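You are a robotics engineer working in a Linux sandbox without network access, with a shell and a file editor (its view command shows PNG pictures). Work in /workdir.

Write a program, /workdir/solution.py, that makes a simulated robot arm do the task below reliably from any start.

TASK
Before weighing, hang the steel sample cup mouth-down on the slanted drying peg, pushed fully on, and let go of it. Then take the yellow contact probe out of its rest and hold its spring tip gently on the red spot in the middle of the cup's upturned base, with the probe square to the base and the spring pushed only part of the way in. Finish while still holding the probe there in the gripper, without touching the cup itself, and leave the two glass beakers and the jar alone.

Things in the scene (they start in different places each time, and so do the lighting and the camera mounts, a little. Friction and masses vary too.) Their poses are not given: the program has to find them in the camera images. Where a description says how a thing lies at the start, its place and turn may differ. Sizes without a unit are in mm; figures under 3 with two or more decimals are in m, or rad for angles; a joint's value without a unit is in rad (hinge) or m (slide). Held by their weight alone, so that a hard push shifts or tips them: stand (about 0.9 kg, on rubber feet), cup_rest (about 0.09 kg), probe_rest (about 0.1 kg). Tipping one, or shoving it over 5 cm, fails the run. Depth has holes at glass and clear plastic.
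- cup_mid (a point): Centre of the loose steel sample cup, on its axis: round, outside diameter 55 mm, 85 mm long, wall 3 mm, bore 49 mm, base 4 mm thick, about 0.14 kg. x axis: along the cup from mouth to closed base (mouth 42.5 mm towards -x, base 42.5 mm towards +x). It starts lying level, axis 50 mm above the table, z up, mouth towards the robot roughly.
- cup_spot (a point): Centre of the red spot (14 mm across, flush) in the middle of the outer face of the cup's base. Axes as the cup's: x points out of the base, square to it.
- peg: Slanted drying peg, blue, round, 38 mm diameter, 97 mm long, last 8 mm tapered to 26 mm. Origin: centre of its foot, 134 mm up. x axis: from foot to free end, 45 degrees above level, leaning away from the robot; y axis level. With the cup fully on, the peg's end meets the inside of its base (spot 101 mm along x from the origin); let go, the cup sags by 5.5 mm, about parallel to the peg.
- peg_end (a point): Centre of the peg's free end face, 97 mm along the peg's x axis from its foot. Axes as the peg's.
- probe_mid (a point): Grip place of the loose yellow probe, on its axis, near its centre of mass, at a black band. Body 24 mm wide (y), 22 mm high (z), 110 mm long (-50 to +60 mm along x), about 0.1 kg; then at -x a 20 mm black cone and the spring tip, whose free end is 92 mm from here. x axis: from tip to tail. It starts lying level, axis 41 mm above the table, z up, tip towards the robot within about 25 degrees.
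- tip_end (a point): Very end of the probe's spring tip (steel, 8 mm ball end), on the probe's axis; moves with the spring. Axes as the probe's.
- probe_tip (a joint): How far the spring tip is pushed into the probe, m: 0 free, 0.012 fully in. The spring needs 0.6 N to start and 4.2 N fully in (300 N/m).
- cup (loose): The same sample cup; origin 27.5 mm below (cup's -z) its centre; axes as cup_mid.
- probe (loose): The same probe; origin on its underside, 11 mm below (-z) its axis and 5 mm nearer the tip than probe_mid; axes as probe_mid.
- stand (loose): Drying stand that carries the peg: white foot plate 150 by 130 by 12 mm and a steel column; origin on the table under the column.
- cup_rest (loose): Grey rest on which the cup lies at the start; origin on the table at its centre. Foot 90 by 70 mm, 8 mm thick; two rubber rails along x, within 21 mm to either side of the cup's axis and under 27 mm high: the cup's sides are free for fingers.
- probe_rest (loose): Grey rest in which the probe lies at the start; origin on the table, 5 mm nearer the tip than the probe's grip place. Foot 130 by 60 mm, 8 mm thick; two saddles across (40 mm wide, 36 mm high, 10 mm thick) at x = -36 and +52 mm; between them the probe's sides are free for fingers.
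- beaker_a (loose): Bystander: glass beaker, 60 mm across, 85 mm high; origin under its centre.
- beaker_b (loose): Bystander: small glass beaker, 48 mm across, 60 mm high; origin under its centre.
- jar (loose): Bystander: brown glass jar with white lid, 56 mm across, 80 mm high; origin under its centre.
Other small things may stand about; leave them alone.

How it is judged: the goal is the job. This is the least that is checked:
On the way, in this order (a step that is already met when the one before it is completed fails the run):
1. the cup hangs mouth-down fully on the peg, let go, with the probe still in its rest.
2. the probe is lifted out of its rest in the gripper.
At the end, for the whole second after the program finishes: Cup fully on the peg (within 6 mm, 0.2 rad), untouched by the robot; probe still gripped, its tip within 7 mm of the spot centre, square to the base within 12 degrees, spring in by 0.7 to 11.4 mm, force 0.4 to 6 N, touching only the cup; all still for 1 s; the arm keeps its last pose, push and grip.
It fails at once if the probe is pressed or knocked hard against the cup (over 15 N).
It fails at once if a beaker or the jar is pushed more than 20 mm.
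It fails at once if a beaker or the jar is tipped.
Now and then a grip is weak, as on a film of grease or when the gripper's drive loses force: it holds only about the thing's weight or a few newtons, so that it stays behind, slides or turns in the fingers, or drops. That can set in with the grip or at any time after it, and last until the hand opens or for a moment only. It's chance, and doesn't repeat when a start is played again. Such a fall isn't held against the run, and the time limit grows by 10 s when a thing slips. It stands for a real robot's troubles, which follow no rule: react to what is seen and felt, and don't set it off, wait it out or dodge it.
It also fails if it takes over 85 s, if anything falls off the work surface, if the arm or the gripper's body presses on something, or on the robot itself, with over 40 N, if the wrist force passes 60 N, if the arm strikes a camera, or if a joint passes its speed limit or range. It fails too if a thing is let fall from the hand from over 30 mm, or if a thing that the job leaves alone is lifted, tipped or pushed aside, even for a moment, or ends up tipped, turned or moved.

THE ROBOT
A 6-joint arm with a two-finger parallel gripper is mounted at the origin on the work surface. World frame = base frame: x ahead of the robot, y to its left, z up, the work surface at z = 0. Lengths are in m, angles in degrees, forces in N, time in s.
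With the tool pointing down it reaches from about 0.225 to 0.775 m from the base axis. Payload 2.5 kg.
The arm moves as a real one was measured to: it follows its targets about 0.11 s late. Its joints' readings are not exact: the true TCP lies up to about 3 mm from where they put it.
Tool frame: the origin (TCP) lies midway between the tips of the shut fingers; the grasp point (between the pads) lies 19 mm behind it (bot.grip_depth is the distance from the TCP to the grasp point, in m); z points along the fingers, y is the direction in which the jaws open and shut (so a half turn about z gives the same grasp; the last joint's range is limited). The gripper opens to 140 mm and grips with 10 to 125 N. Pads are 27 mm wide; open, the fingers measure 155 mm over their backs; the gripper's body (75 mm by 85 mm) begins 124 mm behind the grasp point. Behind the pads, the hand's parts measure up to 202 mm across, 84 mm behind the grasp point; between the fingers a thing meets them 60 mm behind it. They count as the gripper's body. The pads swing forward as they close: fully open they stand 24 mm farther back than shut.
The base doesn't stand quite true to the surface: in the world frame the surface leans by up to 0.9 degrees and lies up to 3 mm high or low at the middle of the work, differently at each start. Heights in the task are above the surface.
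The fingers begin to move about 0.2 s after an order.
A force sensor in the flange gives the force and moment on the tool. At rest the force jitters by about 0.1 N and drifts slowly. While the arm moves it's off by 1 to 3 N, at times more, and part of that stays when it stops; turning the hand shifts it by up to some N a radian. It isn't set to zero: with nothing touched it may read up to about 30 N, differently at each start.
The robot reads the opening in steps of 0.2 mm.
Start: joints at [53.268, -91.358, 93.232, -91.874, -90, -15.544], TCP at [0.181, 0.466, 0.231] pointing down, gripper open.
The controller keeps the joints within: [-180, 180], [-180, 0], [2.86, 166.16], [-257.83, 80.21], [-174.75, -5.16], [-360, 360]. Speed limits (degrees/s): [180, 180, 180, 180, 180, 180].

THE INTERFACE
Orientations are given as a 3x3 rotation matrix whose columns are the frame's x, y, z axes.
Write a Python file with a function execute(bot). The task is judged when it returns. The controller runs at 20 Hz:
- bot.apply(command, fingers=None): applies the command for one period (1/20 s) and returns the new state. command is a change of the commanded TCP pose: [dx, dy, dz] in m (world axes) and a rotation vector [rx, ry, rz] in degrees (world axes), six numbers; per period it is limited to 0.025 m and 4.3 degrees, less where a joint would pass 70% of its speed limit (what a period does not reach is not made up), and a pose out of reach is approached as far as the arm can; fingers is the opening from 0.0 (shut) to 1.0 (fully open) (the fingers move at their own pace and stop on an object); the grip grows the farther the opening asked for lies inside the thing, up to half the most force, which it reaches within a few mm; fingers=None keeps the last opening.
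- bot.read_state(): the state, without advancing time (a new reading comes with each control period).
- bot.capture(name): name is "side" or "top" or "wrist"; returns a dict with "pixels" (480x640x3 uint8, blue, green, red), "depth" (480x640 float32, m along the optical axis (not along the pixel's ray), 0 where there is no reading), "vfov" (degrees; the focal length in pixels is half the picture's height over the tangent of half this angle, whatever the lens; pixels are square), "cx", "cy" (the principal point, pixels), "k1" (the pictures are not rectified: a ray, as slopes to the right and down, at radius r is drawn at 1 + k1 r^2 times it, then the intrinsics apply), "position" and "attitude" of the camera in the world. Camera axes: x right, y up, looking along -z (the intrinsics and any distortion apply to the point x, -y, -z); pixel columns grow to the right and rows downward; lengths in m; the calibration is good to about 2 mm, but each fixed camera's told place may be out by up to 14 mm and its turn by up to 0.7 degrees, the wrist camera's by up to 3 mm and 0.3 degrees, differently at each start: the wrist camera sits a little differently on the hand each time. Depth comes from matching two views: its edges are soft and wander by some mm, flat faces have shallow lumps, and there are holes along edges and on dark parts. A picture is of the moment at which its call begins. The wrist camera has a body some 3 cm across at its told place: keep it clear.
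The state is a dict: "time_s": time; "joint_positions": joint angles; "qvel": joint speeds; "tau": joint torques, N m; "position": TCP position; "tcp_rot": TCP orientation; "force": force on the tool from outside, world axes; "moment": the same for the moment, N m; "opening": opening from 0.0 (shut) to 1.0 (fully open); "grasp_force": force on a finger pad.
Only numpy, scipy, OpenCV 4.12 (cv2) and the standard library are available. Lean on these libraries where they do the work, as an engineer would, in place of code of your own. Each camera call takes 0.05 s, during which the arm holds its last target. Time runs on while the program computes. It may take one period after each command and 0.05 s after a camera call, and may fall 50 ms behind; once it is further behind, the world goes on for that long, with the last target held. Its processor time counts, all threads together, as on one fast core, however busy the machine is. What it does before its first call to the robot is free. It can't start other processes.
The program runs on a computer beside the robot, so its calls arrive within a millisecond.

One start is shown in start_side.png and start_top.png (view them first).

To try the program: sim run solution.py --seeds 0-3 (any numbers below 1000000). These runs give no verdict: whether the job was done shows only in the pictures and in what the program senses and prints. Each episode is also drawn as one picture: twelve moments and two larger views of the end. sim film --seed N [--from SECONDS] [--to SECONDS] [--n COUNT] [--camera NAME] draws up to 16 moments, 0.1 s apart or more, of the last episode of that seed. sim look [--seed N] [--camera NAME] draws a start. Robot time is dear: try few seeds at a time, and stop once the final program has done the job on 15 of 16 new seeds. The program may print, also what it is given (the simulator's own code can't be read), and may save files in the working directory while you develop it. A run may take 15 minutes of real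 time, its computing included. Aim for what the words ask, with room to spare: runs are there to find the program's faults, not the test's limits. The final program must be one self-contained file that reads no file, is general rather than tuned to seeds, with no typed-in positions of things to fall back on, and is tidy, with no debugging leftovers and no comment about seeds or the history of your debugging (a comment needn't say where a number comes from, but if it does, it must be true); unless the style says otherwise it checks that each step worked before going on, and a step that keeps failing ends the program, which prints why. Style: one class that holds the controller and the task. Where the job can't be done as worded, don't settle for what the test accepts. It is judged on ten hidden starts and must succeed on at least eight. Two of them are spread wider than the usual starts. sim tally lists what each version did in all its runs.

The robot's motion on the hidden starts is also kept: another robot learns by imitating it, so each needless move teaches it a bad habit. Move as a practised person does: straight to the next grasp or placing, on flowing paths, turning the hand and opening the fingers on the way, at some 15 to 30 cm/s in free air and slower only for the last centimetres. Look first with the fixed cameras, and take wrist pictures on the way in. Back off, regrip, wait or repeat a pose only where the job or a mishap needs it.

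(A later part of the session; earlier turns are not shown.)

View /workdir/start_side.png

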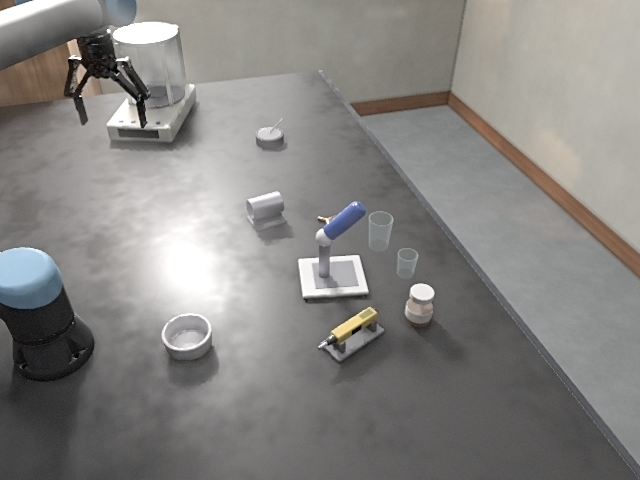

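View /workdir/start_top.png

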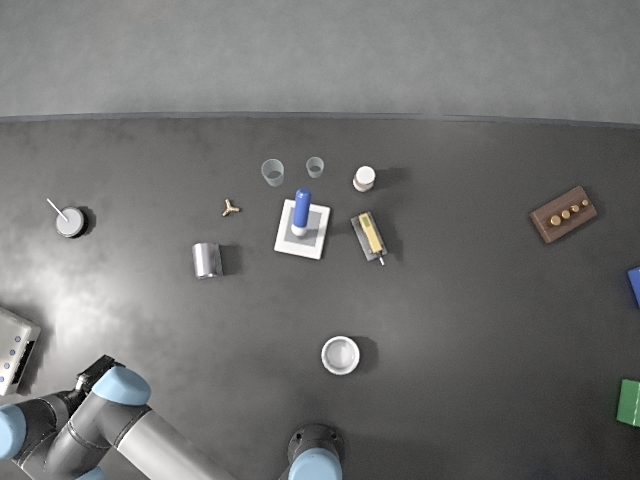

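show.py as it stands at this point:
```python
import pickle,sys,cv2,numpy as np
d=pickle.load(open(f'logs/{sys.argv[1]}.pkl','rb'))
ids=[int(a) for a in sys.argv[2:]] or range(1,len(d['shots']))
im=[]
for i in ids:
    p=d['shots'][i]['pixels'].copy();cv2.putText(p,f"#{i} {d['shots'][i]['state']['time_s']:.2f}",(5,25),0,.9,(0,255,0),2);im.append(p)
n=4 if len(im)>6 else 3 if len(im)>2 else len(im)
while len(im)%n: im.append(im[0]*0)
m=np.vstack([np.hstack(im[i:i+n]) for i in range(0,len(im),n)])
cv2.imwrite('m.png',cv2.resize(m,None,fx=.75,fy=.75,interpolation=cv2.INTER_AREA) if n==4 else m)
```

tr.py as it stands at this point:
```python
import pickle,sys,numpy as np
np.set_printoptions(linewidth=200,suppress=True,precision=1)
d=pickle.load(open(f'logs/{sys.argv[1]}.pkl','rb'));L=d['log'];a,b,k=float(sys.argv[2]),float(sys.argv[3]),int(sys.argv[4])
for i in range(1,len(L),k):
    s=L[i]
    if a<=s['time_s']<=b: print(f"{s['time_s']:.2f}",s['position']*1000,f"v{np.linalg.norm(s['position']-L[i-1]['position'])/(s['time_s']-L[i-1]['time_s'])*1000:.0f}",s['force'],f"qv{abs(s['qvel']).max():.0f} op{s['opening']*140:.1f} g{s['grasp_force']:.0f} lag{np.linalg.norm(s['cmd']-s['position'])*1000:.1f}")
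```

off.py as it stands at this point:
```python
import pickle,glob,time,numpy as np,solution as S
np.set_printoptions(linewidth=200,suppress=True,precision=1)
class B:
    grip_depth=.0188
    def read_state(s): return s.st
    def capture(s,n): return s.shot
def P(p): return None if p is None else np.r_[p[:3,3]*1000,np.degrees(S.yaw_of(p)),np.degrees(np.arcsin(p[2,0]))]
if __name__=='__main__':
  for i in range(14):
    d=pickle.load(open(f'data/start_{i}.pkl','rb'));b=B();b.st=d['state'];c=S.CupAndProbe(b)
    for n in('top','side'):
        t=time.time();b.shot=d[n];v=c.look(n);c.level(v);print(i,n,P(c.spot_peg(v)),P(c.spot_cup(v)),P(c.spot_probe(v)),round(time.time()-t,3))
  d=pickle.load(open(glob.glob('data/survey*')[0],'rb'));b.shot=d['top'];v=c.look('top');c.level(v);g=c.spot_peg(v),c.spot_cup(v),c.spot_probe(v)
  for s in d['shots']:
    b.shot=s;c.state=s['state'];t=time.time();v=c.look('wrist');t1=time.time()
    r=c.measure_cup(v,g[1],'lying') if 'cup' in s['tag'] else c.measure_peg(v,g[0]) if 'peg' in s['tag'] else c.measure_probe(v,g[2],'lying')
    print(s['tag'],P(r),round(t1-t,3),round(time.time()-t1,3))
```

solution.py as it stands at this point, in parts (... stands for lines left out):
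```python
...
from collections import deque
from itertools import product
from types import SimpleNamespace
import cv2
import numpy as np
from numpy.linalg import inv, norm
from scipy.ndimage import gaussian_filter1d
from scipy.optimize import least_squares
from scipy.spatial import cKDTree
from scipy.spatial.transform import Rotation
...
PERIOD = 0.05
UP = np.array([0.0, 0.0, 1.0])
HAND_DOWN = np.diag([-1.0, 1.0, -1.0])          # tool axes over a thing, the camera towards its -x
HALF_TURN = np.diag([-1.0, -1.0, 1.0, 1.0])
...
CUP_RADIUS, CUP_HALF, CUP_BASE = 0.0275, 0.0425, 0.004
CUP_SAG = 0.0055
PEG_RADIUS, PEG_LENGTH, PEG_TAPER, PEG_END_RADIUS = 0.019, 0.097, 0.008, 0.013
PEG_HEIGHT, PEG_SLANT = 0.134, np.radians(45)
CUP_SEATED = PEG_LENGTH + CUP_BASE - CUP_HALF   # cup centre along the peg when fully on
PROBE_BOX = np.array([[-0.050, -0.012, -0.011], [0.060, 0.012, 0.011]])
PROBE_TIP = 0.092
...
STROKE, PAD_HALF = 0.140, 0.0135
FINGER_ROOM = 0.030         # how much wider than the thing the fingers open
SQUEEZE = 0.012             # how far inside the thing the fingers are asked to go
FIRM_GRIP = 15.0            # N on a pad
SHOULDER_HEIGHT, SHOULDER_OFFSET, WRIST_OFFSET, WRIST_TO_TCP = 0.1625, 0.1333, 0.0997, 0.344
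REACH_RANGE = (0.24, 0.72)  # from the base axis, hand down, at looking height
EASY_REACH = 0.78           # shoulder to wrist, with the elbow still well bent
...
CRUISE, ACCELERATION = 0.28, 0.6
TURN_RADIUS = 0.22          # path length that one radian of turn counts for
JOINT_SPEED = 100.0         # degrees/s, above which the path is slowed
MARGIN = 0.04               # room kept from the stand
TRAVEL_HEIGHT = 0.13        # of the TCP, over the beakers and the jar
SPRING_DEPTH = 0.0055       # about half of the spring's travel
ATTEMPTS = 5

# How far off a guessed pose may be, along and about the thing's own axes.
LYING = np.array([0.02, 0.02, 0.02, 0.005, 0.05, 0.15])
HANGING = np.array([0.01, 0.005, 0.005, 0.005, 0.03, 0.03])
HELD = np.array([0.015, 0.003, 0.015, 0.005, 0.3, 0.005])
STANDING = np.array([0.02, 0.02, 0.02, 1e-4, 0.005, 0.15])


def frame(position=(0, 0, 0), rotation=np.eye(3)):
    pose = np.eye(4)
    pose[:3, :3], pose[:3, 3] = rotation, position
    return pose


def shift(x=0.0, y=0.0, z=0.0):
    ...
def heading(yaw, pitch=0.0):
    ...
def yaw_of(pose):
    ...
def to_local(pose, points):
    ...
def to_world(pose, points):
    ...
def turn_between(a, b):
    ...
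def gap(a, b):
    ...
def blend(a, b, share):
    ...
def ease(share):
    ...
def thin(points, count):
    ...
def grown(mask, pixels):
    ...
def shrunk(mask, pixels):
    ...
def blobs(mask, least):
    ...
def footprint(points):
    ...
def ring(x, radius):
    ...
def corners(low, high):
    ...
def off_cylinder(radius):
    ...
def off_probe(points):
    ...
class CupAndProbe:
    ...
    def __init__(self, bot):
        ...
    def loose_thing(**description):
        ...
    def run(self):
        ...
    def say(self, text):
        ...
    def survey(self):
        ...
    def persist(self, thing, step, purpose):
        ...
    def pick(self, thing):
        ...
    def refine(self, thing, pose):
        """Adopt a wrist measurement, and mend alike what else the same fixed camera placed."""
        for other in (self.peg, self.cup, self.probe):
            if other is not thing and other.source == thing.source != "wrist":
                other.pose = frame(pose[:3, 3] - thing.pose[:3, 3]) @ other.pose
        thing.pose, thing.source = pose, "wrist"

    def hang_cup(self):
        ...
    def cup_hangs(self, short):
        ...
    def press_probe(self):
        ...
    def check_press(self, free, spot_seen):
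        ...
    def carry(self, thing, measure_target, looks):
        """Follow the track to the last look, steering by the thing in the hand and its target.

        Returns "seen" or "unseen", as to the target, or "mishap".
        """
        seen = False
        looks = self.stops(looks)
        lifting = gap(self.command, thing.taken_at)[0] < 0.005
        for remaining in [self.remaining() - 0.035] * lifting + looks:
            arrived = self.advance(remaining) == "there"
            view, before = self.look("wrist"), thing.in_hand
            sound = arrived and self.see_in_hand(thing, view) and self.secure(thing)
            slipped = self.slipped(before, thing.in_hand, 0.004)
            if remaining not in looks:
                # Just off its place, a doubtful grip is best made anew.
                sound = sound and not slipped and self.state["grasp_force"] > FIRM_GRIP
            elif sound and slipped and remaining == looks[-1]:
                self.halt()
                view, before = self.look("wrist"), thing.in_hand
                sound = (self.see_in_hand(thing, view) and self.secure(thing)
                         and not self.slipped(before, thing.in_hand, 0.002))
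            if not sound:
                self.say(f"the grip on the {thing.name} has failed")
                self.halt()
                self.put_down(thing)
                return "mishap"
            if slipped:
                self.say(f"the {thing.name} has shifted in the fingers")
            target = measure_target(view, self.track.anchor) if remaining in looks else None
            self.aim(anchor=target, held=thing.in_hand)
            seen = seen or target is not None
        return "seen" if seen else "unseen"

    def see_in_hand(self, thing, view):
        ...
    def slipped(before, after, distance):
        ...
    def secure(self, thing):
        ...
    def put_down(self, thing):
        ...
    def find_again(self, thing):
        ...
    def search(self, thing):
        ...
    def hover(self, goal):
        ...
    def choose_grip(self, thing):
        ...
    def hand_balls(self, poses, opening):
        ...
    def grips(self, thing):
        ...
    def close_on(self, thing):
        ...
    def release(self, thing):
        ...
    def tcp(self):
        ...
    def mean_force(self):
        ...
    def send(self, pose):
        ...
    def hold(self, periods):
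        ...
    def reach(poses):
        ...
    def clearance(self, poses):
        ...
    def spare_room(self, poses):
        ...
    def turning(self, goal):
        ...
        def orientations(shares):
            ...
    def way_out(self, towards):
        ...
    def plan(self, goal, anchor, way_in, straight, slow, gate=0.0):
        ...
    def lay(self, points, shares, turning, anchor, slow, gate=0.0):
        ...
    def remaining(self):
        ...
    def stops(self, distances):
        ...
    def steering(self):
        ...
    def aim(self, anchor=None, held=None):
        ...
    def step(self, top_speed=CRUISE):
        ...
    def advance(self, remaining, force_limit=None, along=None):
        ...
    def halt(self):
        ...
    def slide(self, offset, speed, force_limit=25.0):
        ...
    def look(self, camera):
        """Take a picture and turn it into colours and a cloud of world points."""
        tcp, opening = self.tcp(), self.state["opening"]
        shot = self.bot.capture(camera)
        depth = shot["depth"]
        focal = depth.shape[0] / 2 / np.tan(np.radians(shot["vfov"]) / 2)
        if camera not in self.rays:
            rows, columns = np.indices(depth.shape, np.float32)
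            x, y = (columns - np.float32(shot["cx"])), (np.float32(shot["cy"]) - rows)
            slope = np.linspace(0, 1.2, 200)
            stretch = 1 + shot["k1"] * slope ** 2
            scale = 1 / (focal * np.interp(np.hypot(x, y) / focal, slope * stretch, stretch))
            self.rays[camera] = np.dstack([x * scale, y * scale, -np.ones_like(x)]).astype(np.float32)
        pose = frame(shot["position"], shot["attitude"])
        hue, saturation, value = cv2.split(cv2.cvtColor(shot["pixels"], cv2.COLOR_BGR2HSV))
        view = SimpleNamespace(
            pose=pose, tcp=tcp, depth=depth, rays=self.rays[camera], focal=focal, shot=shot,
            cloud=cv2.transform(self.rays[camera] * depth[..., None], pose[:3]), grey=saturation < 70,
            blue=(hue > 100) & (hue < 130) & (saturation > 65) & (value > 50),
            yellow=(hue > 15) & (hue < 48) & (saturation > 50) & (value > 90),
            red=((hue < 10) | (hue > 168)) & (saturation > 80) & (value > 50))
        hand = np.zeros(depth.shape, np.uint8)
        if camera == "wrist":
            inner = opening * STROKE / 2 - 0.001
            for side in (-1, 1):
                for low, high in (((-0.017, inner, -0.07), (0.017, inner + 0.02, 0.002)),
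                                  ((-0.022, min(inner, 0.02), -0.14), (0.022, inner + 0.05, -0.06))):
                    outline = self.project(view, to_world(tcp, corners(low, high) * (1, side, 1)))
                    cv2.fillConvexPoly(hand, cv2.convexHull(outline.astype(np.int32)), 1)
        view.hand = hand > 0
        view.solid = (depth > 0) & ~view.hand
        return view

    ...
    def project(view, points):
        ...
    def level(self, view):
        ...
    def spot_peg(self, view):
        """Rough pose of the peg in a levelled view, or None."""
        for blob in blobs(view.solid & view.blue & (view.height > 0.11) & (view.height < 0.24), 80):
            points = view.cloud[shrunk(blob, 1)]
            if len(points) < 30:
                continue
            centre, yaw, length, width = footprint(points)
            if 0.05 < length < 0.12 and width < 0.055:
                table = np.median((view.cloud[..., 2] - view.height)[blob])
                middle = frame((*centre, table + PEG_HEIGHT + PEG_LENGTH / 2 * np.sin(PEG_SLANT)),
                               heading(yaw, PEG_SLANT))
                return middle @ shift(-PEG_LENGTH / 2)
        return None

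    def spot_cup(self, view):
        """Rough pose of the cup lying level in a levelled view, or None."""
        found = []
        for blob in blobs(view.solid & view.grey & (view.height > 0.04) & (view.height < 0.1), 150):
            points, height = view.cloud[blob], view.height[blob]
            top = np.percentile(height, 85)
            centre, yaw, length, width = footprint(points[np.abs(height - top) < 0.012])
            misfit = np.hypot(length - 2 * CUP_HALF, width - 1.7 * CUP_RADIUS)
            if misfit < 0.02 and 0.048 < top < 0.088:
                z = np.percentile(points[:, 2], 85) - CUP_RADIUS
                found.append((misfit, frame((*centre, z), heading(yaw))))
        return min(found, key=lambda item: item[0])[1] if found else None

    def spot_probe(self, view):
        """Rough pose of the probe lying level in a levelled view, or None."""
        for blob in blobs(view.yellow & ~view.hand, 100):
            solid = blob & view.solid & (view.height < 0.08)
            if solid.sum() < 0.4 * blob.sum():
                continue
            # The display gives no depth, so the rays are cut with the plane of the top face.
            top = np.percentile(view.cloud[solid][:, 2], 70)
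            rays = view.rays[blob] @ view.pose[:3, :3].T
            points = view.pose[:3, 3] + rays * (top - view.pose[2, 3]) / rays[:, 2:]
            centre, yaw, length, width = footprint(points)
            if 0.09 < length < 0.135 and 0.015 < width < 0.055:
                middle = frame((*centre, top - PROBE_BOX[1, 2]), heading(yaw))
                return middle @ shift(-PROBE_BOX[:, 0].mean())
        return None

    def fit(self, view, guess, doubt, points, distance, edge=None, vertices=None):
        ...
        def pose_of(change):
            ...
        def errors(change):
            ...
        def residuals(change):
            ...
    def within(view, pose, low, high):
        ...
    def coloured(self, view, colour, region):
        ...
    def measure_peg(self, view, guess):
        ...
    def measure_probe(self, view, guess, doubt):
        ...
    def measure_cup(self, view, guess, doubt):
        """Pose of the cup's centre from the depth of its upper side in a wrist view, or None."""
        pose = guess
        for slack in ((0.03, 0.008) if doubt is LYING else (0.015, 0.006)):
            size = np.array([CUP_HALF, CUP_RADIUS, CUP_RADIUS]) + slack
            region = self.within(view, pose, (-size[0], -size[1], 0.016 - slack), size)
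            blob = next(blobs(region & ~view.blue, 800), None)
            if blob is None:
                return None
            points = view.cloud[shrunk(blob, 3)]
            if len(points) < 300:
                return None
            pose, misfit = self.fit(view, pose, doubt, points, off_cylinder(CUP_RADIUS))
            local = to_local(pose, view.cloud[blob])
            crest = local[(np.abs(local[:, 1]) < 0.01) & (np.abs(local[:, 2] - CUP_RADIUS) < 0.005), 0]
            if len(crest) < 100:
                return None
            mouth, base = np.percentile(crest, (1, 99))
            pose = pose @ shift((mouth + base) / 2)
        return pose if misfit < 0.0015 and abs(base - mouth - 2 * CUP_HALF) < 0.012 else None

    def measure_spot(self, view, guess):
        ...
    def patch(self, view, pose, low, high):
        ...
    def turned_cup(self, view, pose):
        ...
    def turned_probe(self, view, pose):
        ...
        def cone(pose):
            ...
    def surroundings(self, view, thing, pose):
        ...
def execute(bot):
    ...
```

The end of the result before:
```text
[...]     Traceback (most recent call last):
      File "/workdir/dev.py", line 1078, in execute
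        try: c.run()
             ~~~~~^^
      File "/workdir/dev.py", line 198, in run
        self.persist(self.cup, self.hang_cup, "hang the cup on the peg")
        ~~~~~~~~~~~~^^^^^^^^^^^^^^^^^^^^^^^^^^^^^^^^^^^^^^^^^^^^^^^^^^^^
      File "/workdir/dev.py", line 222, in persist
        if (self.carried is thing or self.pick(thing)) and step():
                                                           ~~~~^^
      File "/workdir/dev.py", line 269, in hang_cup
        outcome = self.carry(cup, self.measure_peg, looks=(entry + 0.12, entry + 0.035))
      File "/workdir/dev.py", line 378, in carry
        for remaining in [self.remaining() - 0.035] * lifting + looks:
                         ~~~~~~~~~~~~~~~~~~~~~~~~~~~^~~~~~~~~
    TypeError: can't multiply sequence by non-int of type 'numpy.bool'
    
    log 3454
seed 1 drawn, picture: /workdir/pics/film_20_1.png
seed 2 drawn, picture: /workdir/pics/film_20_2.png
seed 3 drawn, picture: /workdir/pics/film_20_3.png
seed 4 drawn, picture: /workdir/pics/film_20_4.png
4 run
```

```bash
cd /workdir; wc solution.py; python3 show.py 3459 1 2; cp m.png m2.png; python3 show.py 3454 1 2; python3 -c "
import cv2,numpy as np;cv2.imwrite('m.png',np.vstack([cv2.imread('m.png'),cv2.imread('m2.png')]))"; python3 tr.py 3459 2.8 5.6 2
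```

View /workdir/m.png

```text
 1052  6172 52363 solution.py
2.85 [500.5  -8.8 245.2] v231 [ 3.3  1.3 -4.4] qv50 op85.0 g0 lag12.7
2.95 [512.6 -28.2 241.2] v232 [ 1.4  1.5 -4.3] qv49 op85.0 g0 lag12.8
3.05 [524.4 -47.7 236.5] v233 [ 2.2  1.4 -5.2] qv48 op85.0 g0 lag12.8
3.15 [536.1 -67.3 231. ] v235 [ 2.2  2.8 -4.4] qv46 op85.0 g0 lag12.9
3.25 [547.6 -87.  224.5] v238 [ 2.5  3.5 -5.7] qv45 op85.0 g0 lag13.1
3.35 [ 558.8 -106.8  216.8] v241 [ 0.4  2.4 -5. ] qv43 op85.0 g0 lag13.3
3.45 [ 569.5 -126.7  207.5] v245 [ 0.7  3.9 -4.1] qv41 op85.0 g0 lag13.5
3.55 [ 579.6 -146.5  196.3] v251 [ 0.7  4.4 -4.9] qv38 op85.0 g0 lag13.8
3.65 [ 588.7 -166.   182.5] v258 [-0.3  3.9 -5.2] qv34 op85.0 g0 lag14.3
3.80 [ 597.6 -190.4  158.4] v223 [ 0.3  4.1 -5.6] qv15 op85.0 g0 lag5.9
3.90 [ 601.1 -202.1  142.9] v222 [-0.8  3.9 -3.7] qv28 op85.0 g0 lag13.7
4.00 [ 601.3 -213.5  119.1] v270 [-0.   3.8 -5.5] qv35 op85.0 g0 lag15.1
4.15 [ 597.4 -221.3   90.7] v141 [-0.3  3.9 -4.1] qv21 op85.0 g0 lag8.5
4.25 [ 596.2 -225.2   78.4] v117 [-1.3  3.6 -6.5] qv8 op85.0 g0 lag5.8
4.35 [ 598.7 -230.5   74.5] v69 [-1.5  4.5 -5.8] qv14 op85.0 g0 lag4.2
4.45 [ 603.7 -236.7   76. ] v83 [-0.6  3.1 -5.2] qv19 op85.0 g0 lag4.6
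4.55 [ 608.3 -242.3   78. ] v70 [ 0.4  4.2 -4.9] qv15 op85.0 g0 lag3.5
4.65 [ 610.9 -245.6   78.8] v33 [ 0.   2.8 -4.3] qv4 op85.0 g0 lag1.2
4.75 [ 611.  -246.8   76.2] v39 [ 0.3  4.3 -3.8] qv8 op85.0 g0 lag2.7
4.85 [ 609.1 -247.7   68.5] v95 [ 0.7  3.3 -3.7] qv16 op85.0 g0 lag6.1
4.95 [ 606.  -248.9   56.6] v127 [-0.2  2.8 -5.6] qv17 op85.0 g0 lag7.1
5.05 [ 603.1 -249.8   46.4] v95 [-0.9  3.9 -5.3] qv12 op85.0 g0 lag4.5
5.15 [ 601.4 -250.5   39.6] v66 [ 0.   4.  -4.2] qv9 op85.0 g0 lag3.4
5.25 [ 600.  -251.    34.2] v50 [-0.5  4.3 -5.9] qv6 op85.0 g0 lag2.3
5.35 [ 599.3 -251.3   31.7] v20 [-0.3  3.5 -5.1] qv2 op85.0 g0 lag0.9
5.45 [ 599.2 -251.3   30.9] v4 [-0.4  3.3 -4.7] qv1 op85.0 g0 lag0.1
5.55 [ 599.2 -251.4   30.8] v0 [-0.4  3.5 -4.6] qv0 op75.0 g0 lag0.0
```

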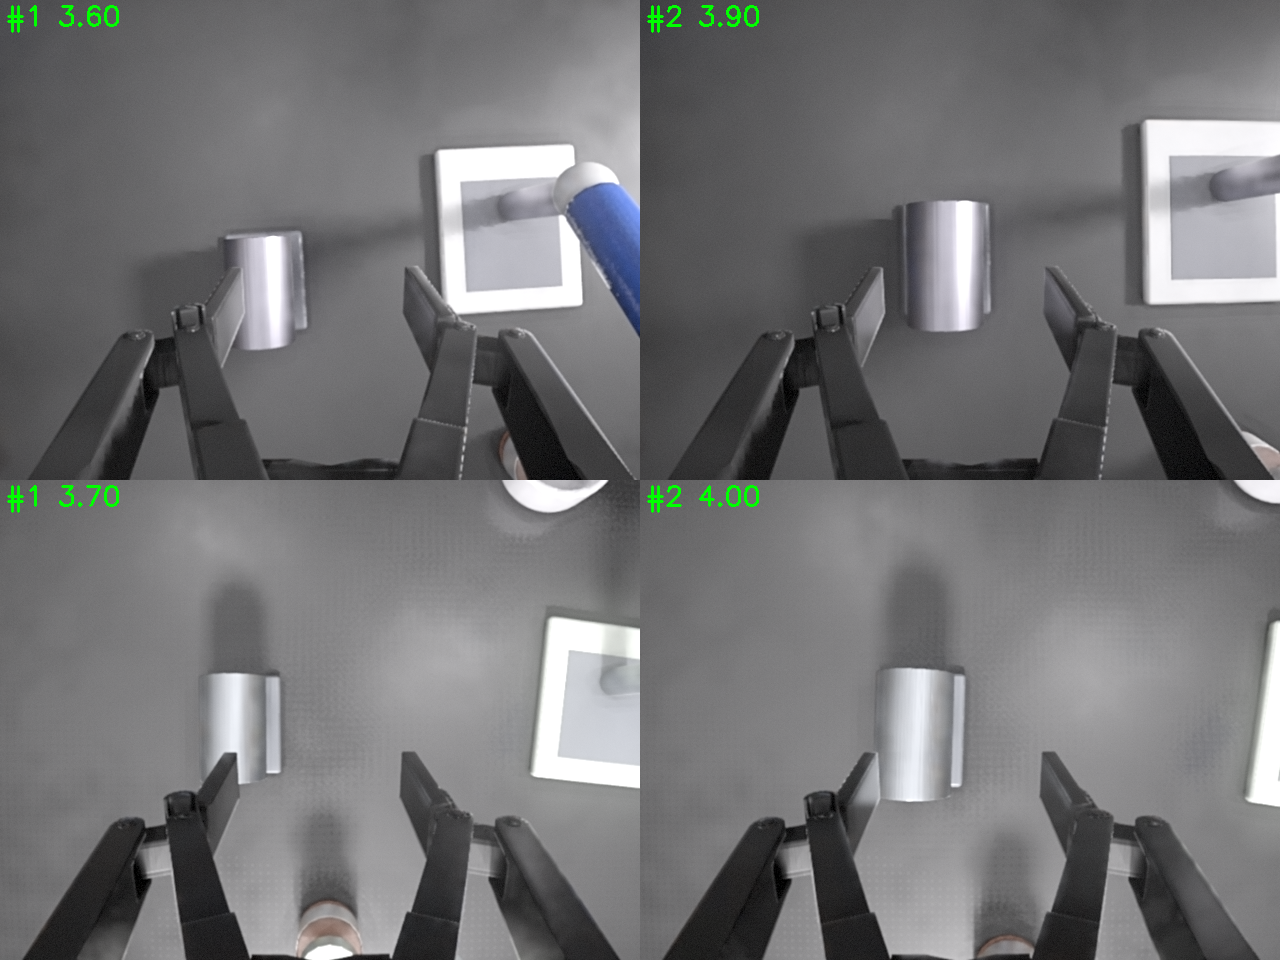

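```bash
cd /workdir; grep -c "def " solution.py; grep "def " solution.py | sort | uniq -d; cat > replay.py <<'E'
import pickle,sys,numpy as np,cv2,solution as S
from off import B,P
def load(tag):
    d=pickle.load(open(f'logs/{tag}.pkl','rb'));b=B();b.st=d['shots'][0]['state'];c=S.CupAndProbe(b)
    def view(i):
        b.shot=d['shots'][i];c.state=b.shot['state'];return c.look(b.shot['name'])
    return d,c,view
if __name__=='__main__':
  for tag in sys.argv[1:]:
    d,c,view=load(tag)
    for n,i,g,a,r in d['calls']:
        a=[getattr(S,k) for k in('LYING','HELD','HANGING') for x in a if (x==k.lower() if isinstance(x,str) else np.array_equal(x,getattr(S,k)))]
        print(tag,i,n,P(r),P(getattr(c,n)(view(i),g,*a)))
E
python3 - <<'E'
from replay import *
im=[]
for t,i in((3459,1),(3586,3),(3586,9)):
    d,c,view=load(t);v=view(i);p=v.shot['pixels'].copy();p[v.hand,2]=150;im.append(p)
cv2.imwrite('m.png',np.hstack(im))
E
```

View /workdir/m.png

```text
86
```

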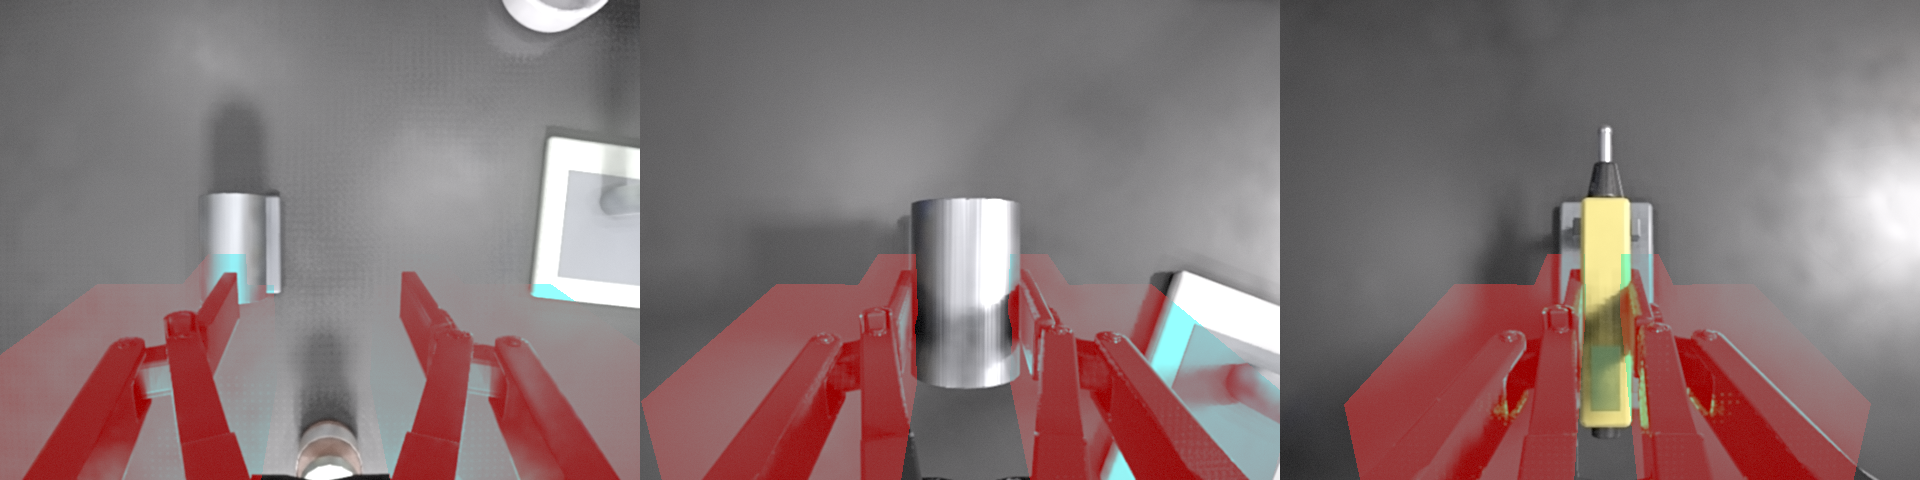

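```bash
cd /workdir; cat > e.py <<'EOF'
def edit(pairs):
    s=open('solution.py').read()
    for x,y in pairs:
        assert s.count(x)==1,(s.count(x),x)
        s=s.replace(x,y)
    open('solution.py','w').write(s)
EOF
python3 - <<'EOF'
from e import edit
edit([('''        view.hand = hand > 0
''','''            ahead = cv2.transform(view.cloud, inv(tcp)[2:3])
            hand &= grown(hand & ((depth == 0) | (ahead < 0.003)), 3)
        view.hand = hand > 0
'''),
('''        lifting = gap(self.command, thing.taken_at)[0] < 0.005
        for remaining in [self.remaining() - 0.035] * lifting + looks:
''','''        lift = [self.remaining() - 0.035] if gap(self.command, thing.taken_at)[0] < 0.005 else []
        for remaining in lift + looks:
'''),
('''            crest = local[(np.abs(local[:, 1]) < 0.01) & (np.abs(local[:, 2] - CUP_RADIUS) < 0.005), 0]
''','''            crest = local[(np.abs(off_cylinder(CUP_RADIUS)(local)) < 0.004) & (local[:, 2] > 0.02), 0]
'''),
('''            pose = pose @ shift((mouth + base) / 2)
        return pose if misfit < 0.0015 and abs(base - mouth - 2 * CUP_HALF) < 0.012 else None
''','''            far_end = self.patch(view, pose, (base, -0.01, CUP_RADIUS), (base + 0.01, 0.01, CUP_RADIUS))
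            hidden = doubt is LYING and (far_end & view.hand).any()
            pose = pose @ shift(mouth + CUP_HALF if hidden else (mouth + base) / 2)
        missing = 2 * CUP_HALF - (base - mouth)
        return pose if misfit < 0.0015 and -0.01 < missing < (0.04 if hidden else 0.01) else None
''')])
EOF
python3 replay.py 3459 3454 3449 3423 3586
```

```text
3459 1 measure_cup None [ 600.9 -251.    49.    20.4   -0.6]
3459 2 measure_cup [ 598.3 -251.7   49.    20.9   -0.6] [ 601.  -250.7   49.    20.9   -0.5]
3454 1 measure_cup None [ 557.7 -311.1   51.7  -11.    -0.1]
3454 2 measure_cup [ 555.3 -311.2   51.5  -11.1   -0.5] [ 555.2 -311.1   51.6  -10.7   -0.6]
3449 1 measure_cup [ 585.5 -200.8   46.6  -19.     0.5] [ 588.9 -201.8   46.6  -18.1    0.1]
3449 2 measure_cup [ 586.5 -201.    46.7  -18.1   -0.1] [ 586.4 -201.    46.7  -18.1   -0.1]
3423 1 measure_cup [ 475.2 -243.7   46.9  -25.1    0.9] [ 477.4 -244.5   46.8  -24.7    0.6]
3423 2 measure_cup [ 474.9 -243.    46.7  -24.4    0.5] [ 475.1 -243.1   46.7  -24.4    0.5]
3586 1 measure_cup None None
3586 2 measure_cup [ 530.2 -261.    51.9    6.7    0. ] [ 533.5 -260.9   52.     6.3    0.2]
3586 3 measure_cup [ 531.3 -259.6   73.2    6.6    0.2] [ 531.3 -259.6   73.2    6.6    0.2]
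3586 4 measure_cup [ 642.4 -173.8  219.2  -10.    29.9] [ 642.4 -173.8  219.1  -10.    29.9]
3586 4 measure_peg [586.4 -74.5 139.  -15.7  45. ] [586.4 -74.5 139.  -15.7  45. ]
3586 5 measure_cup [ 692.  -123.5  253.2  -14.9   43.1] [ 691.9 -123.5  253.1  -14.9   43.1]
3586 5 measure_peg [586.1 -73.9 139.6 -14.9  45. ] [586.1 -73.9 139.6 -14.9  45. ]
3586 6 measure_cup [630.  -85.3 178.2 -14.5  44.9] [629.9 -85.3 178.1 -14.5  44.9]
3586 7 measure_probe [519.5 246.9  48.2  -5.    0.1] [519.5 246.9  48.2  -5.    0.1]
3586 8 measure_probe [520.2 247.3  47.9  -4.6   0. ] [520.2 247.3  47.9  -4.6   0.1]
3586 9 measure_probe [520.9 247.2  69.7  -4.5   0.3] [520.9 247.2  69.7  -4.6   0.3]
3586 10 measure_probe [729.4 -60.1 294.1 -13.7  40.2] [729.3 -60.2 294.1 -13.8  40.2]
3586 10 measure_spot [659.4 -93.6 209.4 -14.9  45. ] [659.4 -93.5 209.5 -14.9  45. ]
3586 11 measure_probe [ 742.7 -114.8  295.6  -14.5   44.9] [ 742.6 -115.   295.6  -14.8   44.9]
3586 11 measure_spot [659.  -93.8 208.7 -14.9  45. ] [659.1 -93.8 208.6 -14.9  45. ]
3586 12 measure_probe [ 718.4 -109.3  270.1  -14.4   45.1] [ 718.3 -109.5  270.1  -14.8   45.1]
3586 12 measure_spot [658.5 -94.5 208.9 -14.9  45. ] [658.4 -94.4 209.  -14.9  45. ]
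```

```bash
cd /workdir; python3 - <<'EOF'
from e import edit
edit([('''mouth + CUP_HALF if hidden''','''mouth - SOFT_EDGE + CUP_HALF if hidden'''),
('''STANDING = np.array([0.02, 0.02, 0.02, 1e-4, 0.005, 0.15])
''','''STANDING = np.array([0.02, 0.02, 0.02, 1e-4, 0.005, 0.15])
SOFT_EDGE = 0.0025          # how much of a thing's end the soft edge of the depth takes away
'''),
('''                table = np.median((view.cloud[..., 2] - view.height)[blob])
                middle = frame((*centre, table + PEG_HEIGHT''','''                middle = frame((*centre, PEG_HEIGHT'''),
('''                z = np.percentile(points[:, 2], 85) - CUP_RADIUS
                found.append((misfit, frame((*centre, z), heading(yaw))))''','''                found.append((misfit, frame((*centre, top - CUP_RADIUS), heading(yaw))))'''),
('''                middle = frame((*centre, top - PROBE_BOX[1, 2]), heading(yaw))
''','''                height = np.percentile(view.height[solid], 70) - PROBE_BOX[1, 2]
                middle = frame((*centre, height), heading(yaw))
'''),
('''frame(pose[:3, 3] - thing.pose[:3, 3]) @ other.pose''','''shift(*(pose - thing.pose)[:2, 3]) @ other.pose'''),
])
EOF
cat solution.py wrap.txt > dev.py; sim run dev.py --seeds 1
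```

```text
seed 1: ran (17.25 s)
  peaks (forces smoothed over 0.04 s; joint_speed as a share of its limit): {'wrist_N': 7.39, 'joint_speed': 0.44}
  printed:
       3.70 #1 measure_cup  [ 598.6 -252.1   49.1   19.9   -0.3] [  9.8 -28.5   0.4  -2.4  -0.3]
       4.10 #2 measure_cup  [ 598.7 -251.9   49.1   20.4   -0.7] [ 0.2  0.1  0.   0.5 -0.3]
       5.65 #3 measure_cup  [ 598.8 -252.7   71.    20.4   -0.5] [-0.4 -2.3  0.1  0.   0.1]
       6.85 #4 measure_cup  [591.6 -29.5 223.2  15.6  32.4] [-0.2 -0.1  0.1  0.  -0.1]
       6.85 #4 measure_peg  [453.4  61.9 136.   12.8  45. ] [-0.1  6.8  3.  -0.7  0. ]
       7.30 #5 measure_cup  [577.   64.  251.9  13.   43.7] [ 0.2 -0.   0.   0.   0.1]
       7.30 #5 measure_peg  [454.2  61.1 136.9  12.9  45. ] [ 1.1 -1.   0.2  0.1  0. ]
       9.30 #6 measure_cup  [498.4  71.1 175.6  13.3  44.2] [ 1.  -0.1  0.8  0.5 -0.8]
      9.3 s  the cup hangs 1.0 mm from its seat
       11.15 #7 measure_probe  [512.1 242.7  41.2  13.9  -0.9] [-5.1  5.2  1.7 -0.8 -0.9]
       11.45 #8 measure_probe  [512.7 243.6  41.5  13.9  -0.8] [0.9 0.7 0.3 0.  0.1]
       13.00 #9 measure_probe  [514.  241.4  60.8  13.9   2.5] [ 0.7 -1.9 -2.9 -0.   3.2]
       14.05 #10 measure_probe  [589.9 146.8 251.   13.1  33.3] [-1.6 -0.3 -0.1 -0.1 -0.1]
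       14.05 #10 measure_spot  [528.9  77.2 204.6  12.9  45. ] [-0.1 -0.8 -1.5 -0.   0. ]
       14.55 #11 measure_probe  [610.4  98.4 287.6  12.9  44.8] [ 0.3 -0.2  0.1  0.   0. ]
       14.55 #11 measure_spot  [528.   77.1 205.1  12.9  45. ] [-0.3  0.   0.9 -0.   0. ]
       15.80 #12 measure_probe  [587.7  90.5 266.4  12.8  45. ] [-0.1 -0.3  0.1 -0.1  0. ]
       15.80 #12 measure_spot  [527.   77.1 206.8  12.9  45. ] [ 0.5  0.2  2.  -0.   0. ]
     15.8 s  tip 2.0 mm from the spot's centre, 0.1 degrees off square, spring in 5.9 mm, force 1.7 N
     15.8 s  done
    log 3459
seed 1 drawn, picture: /workdir/pics/film_21_1.png
1 run
```

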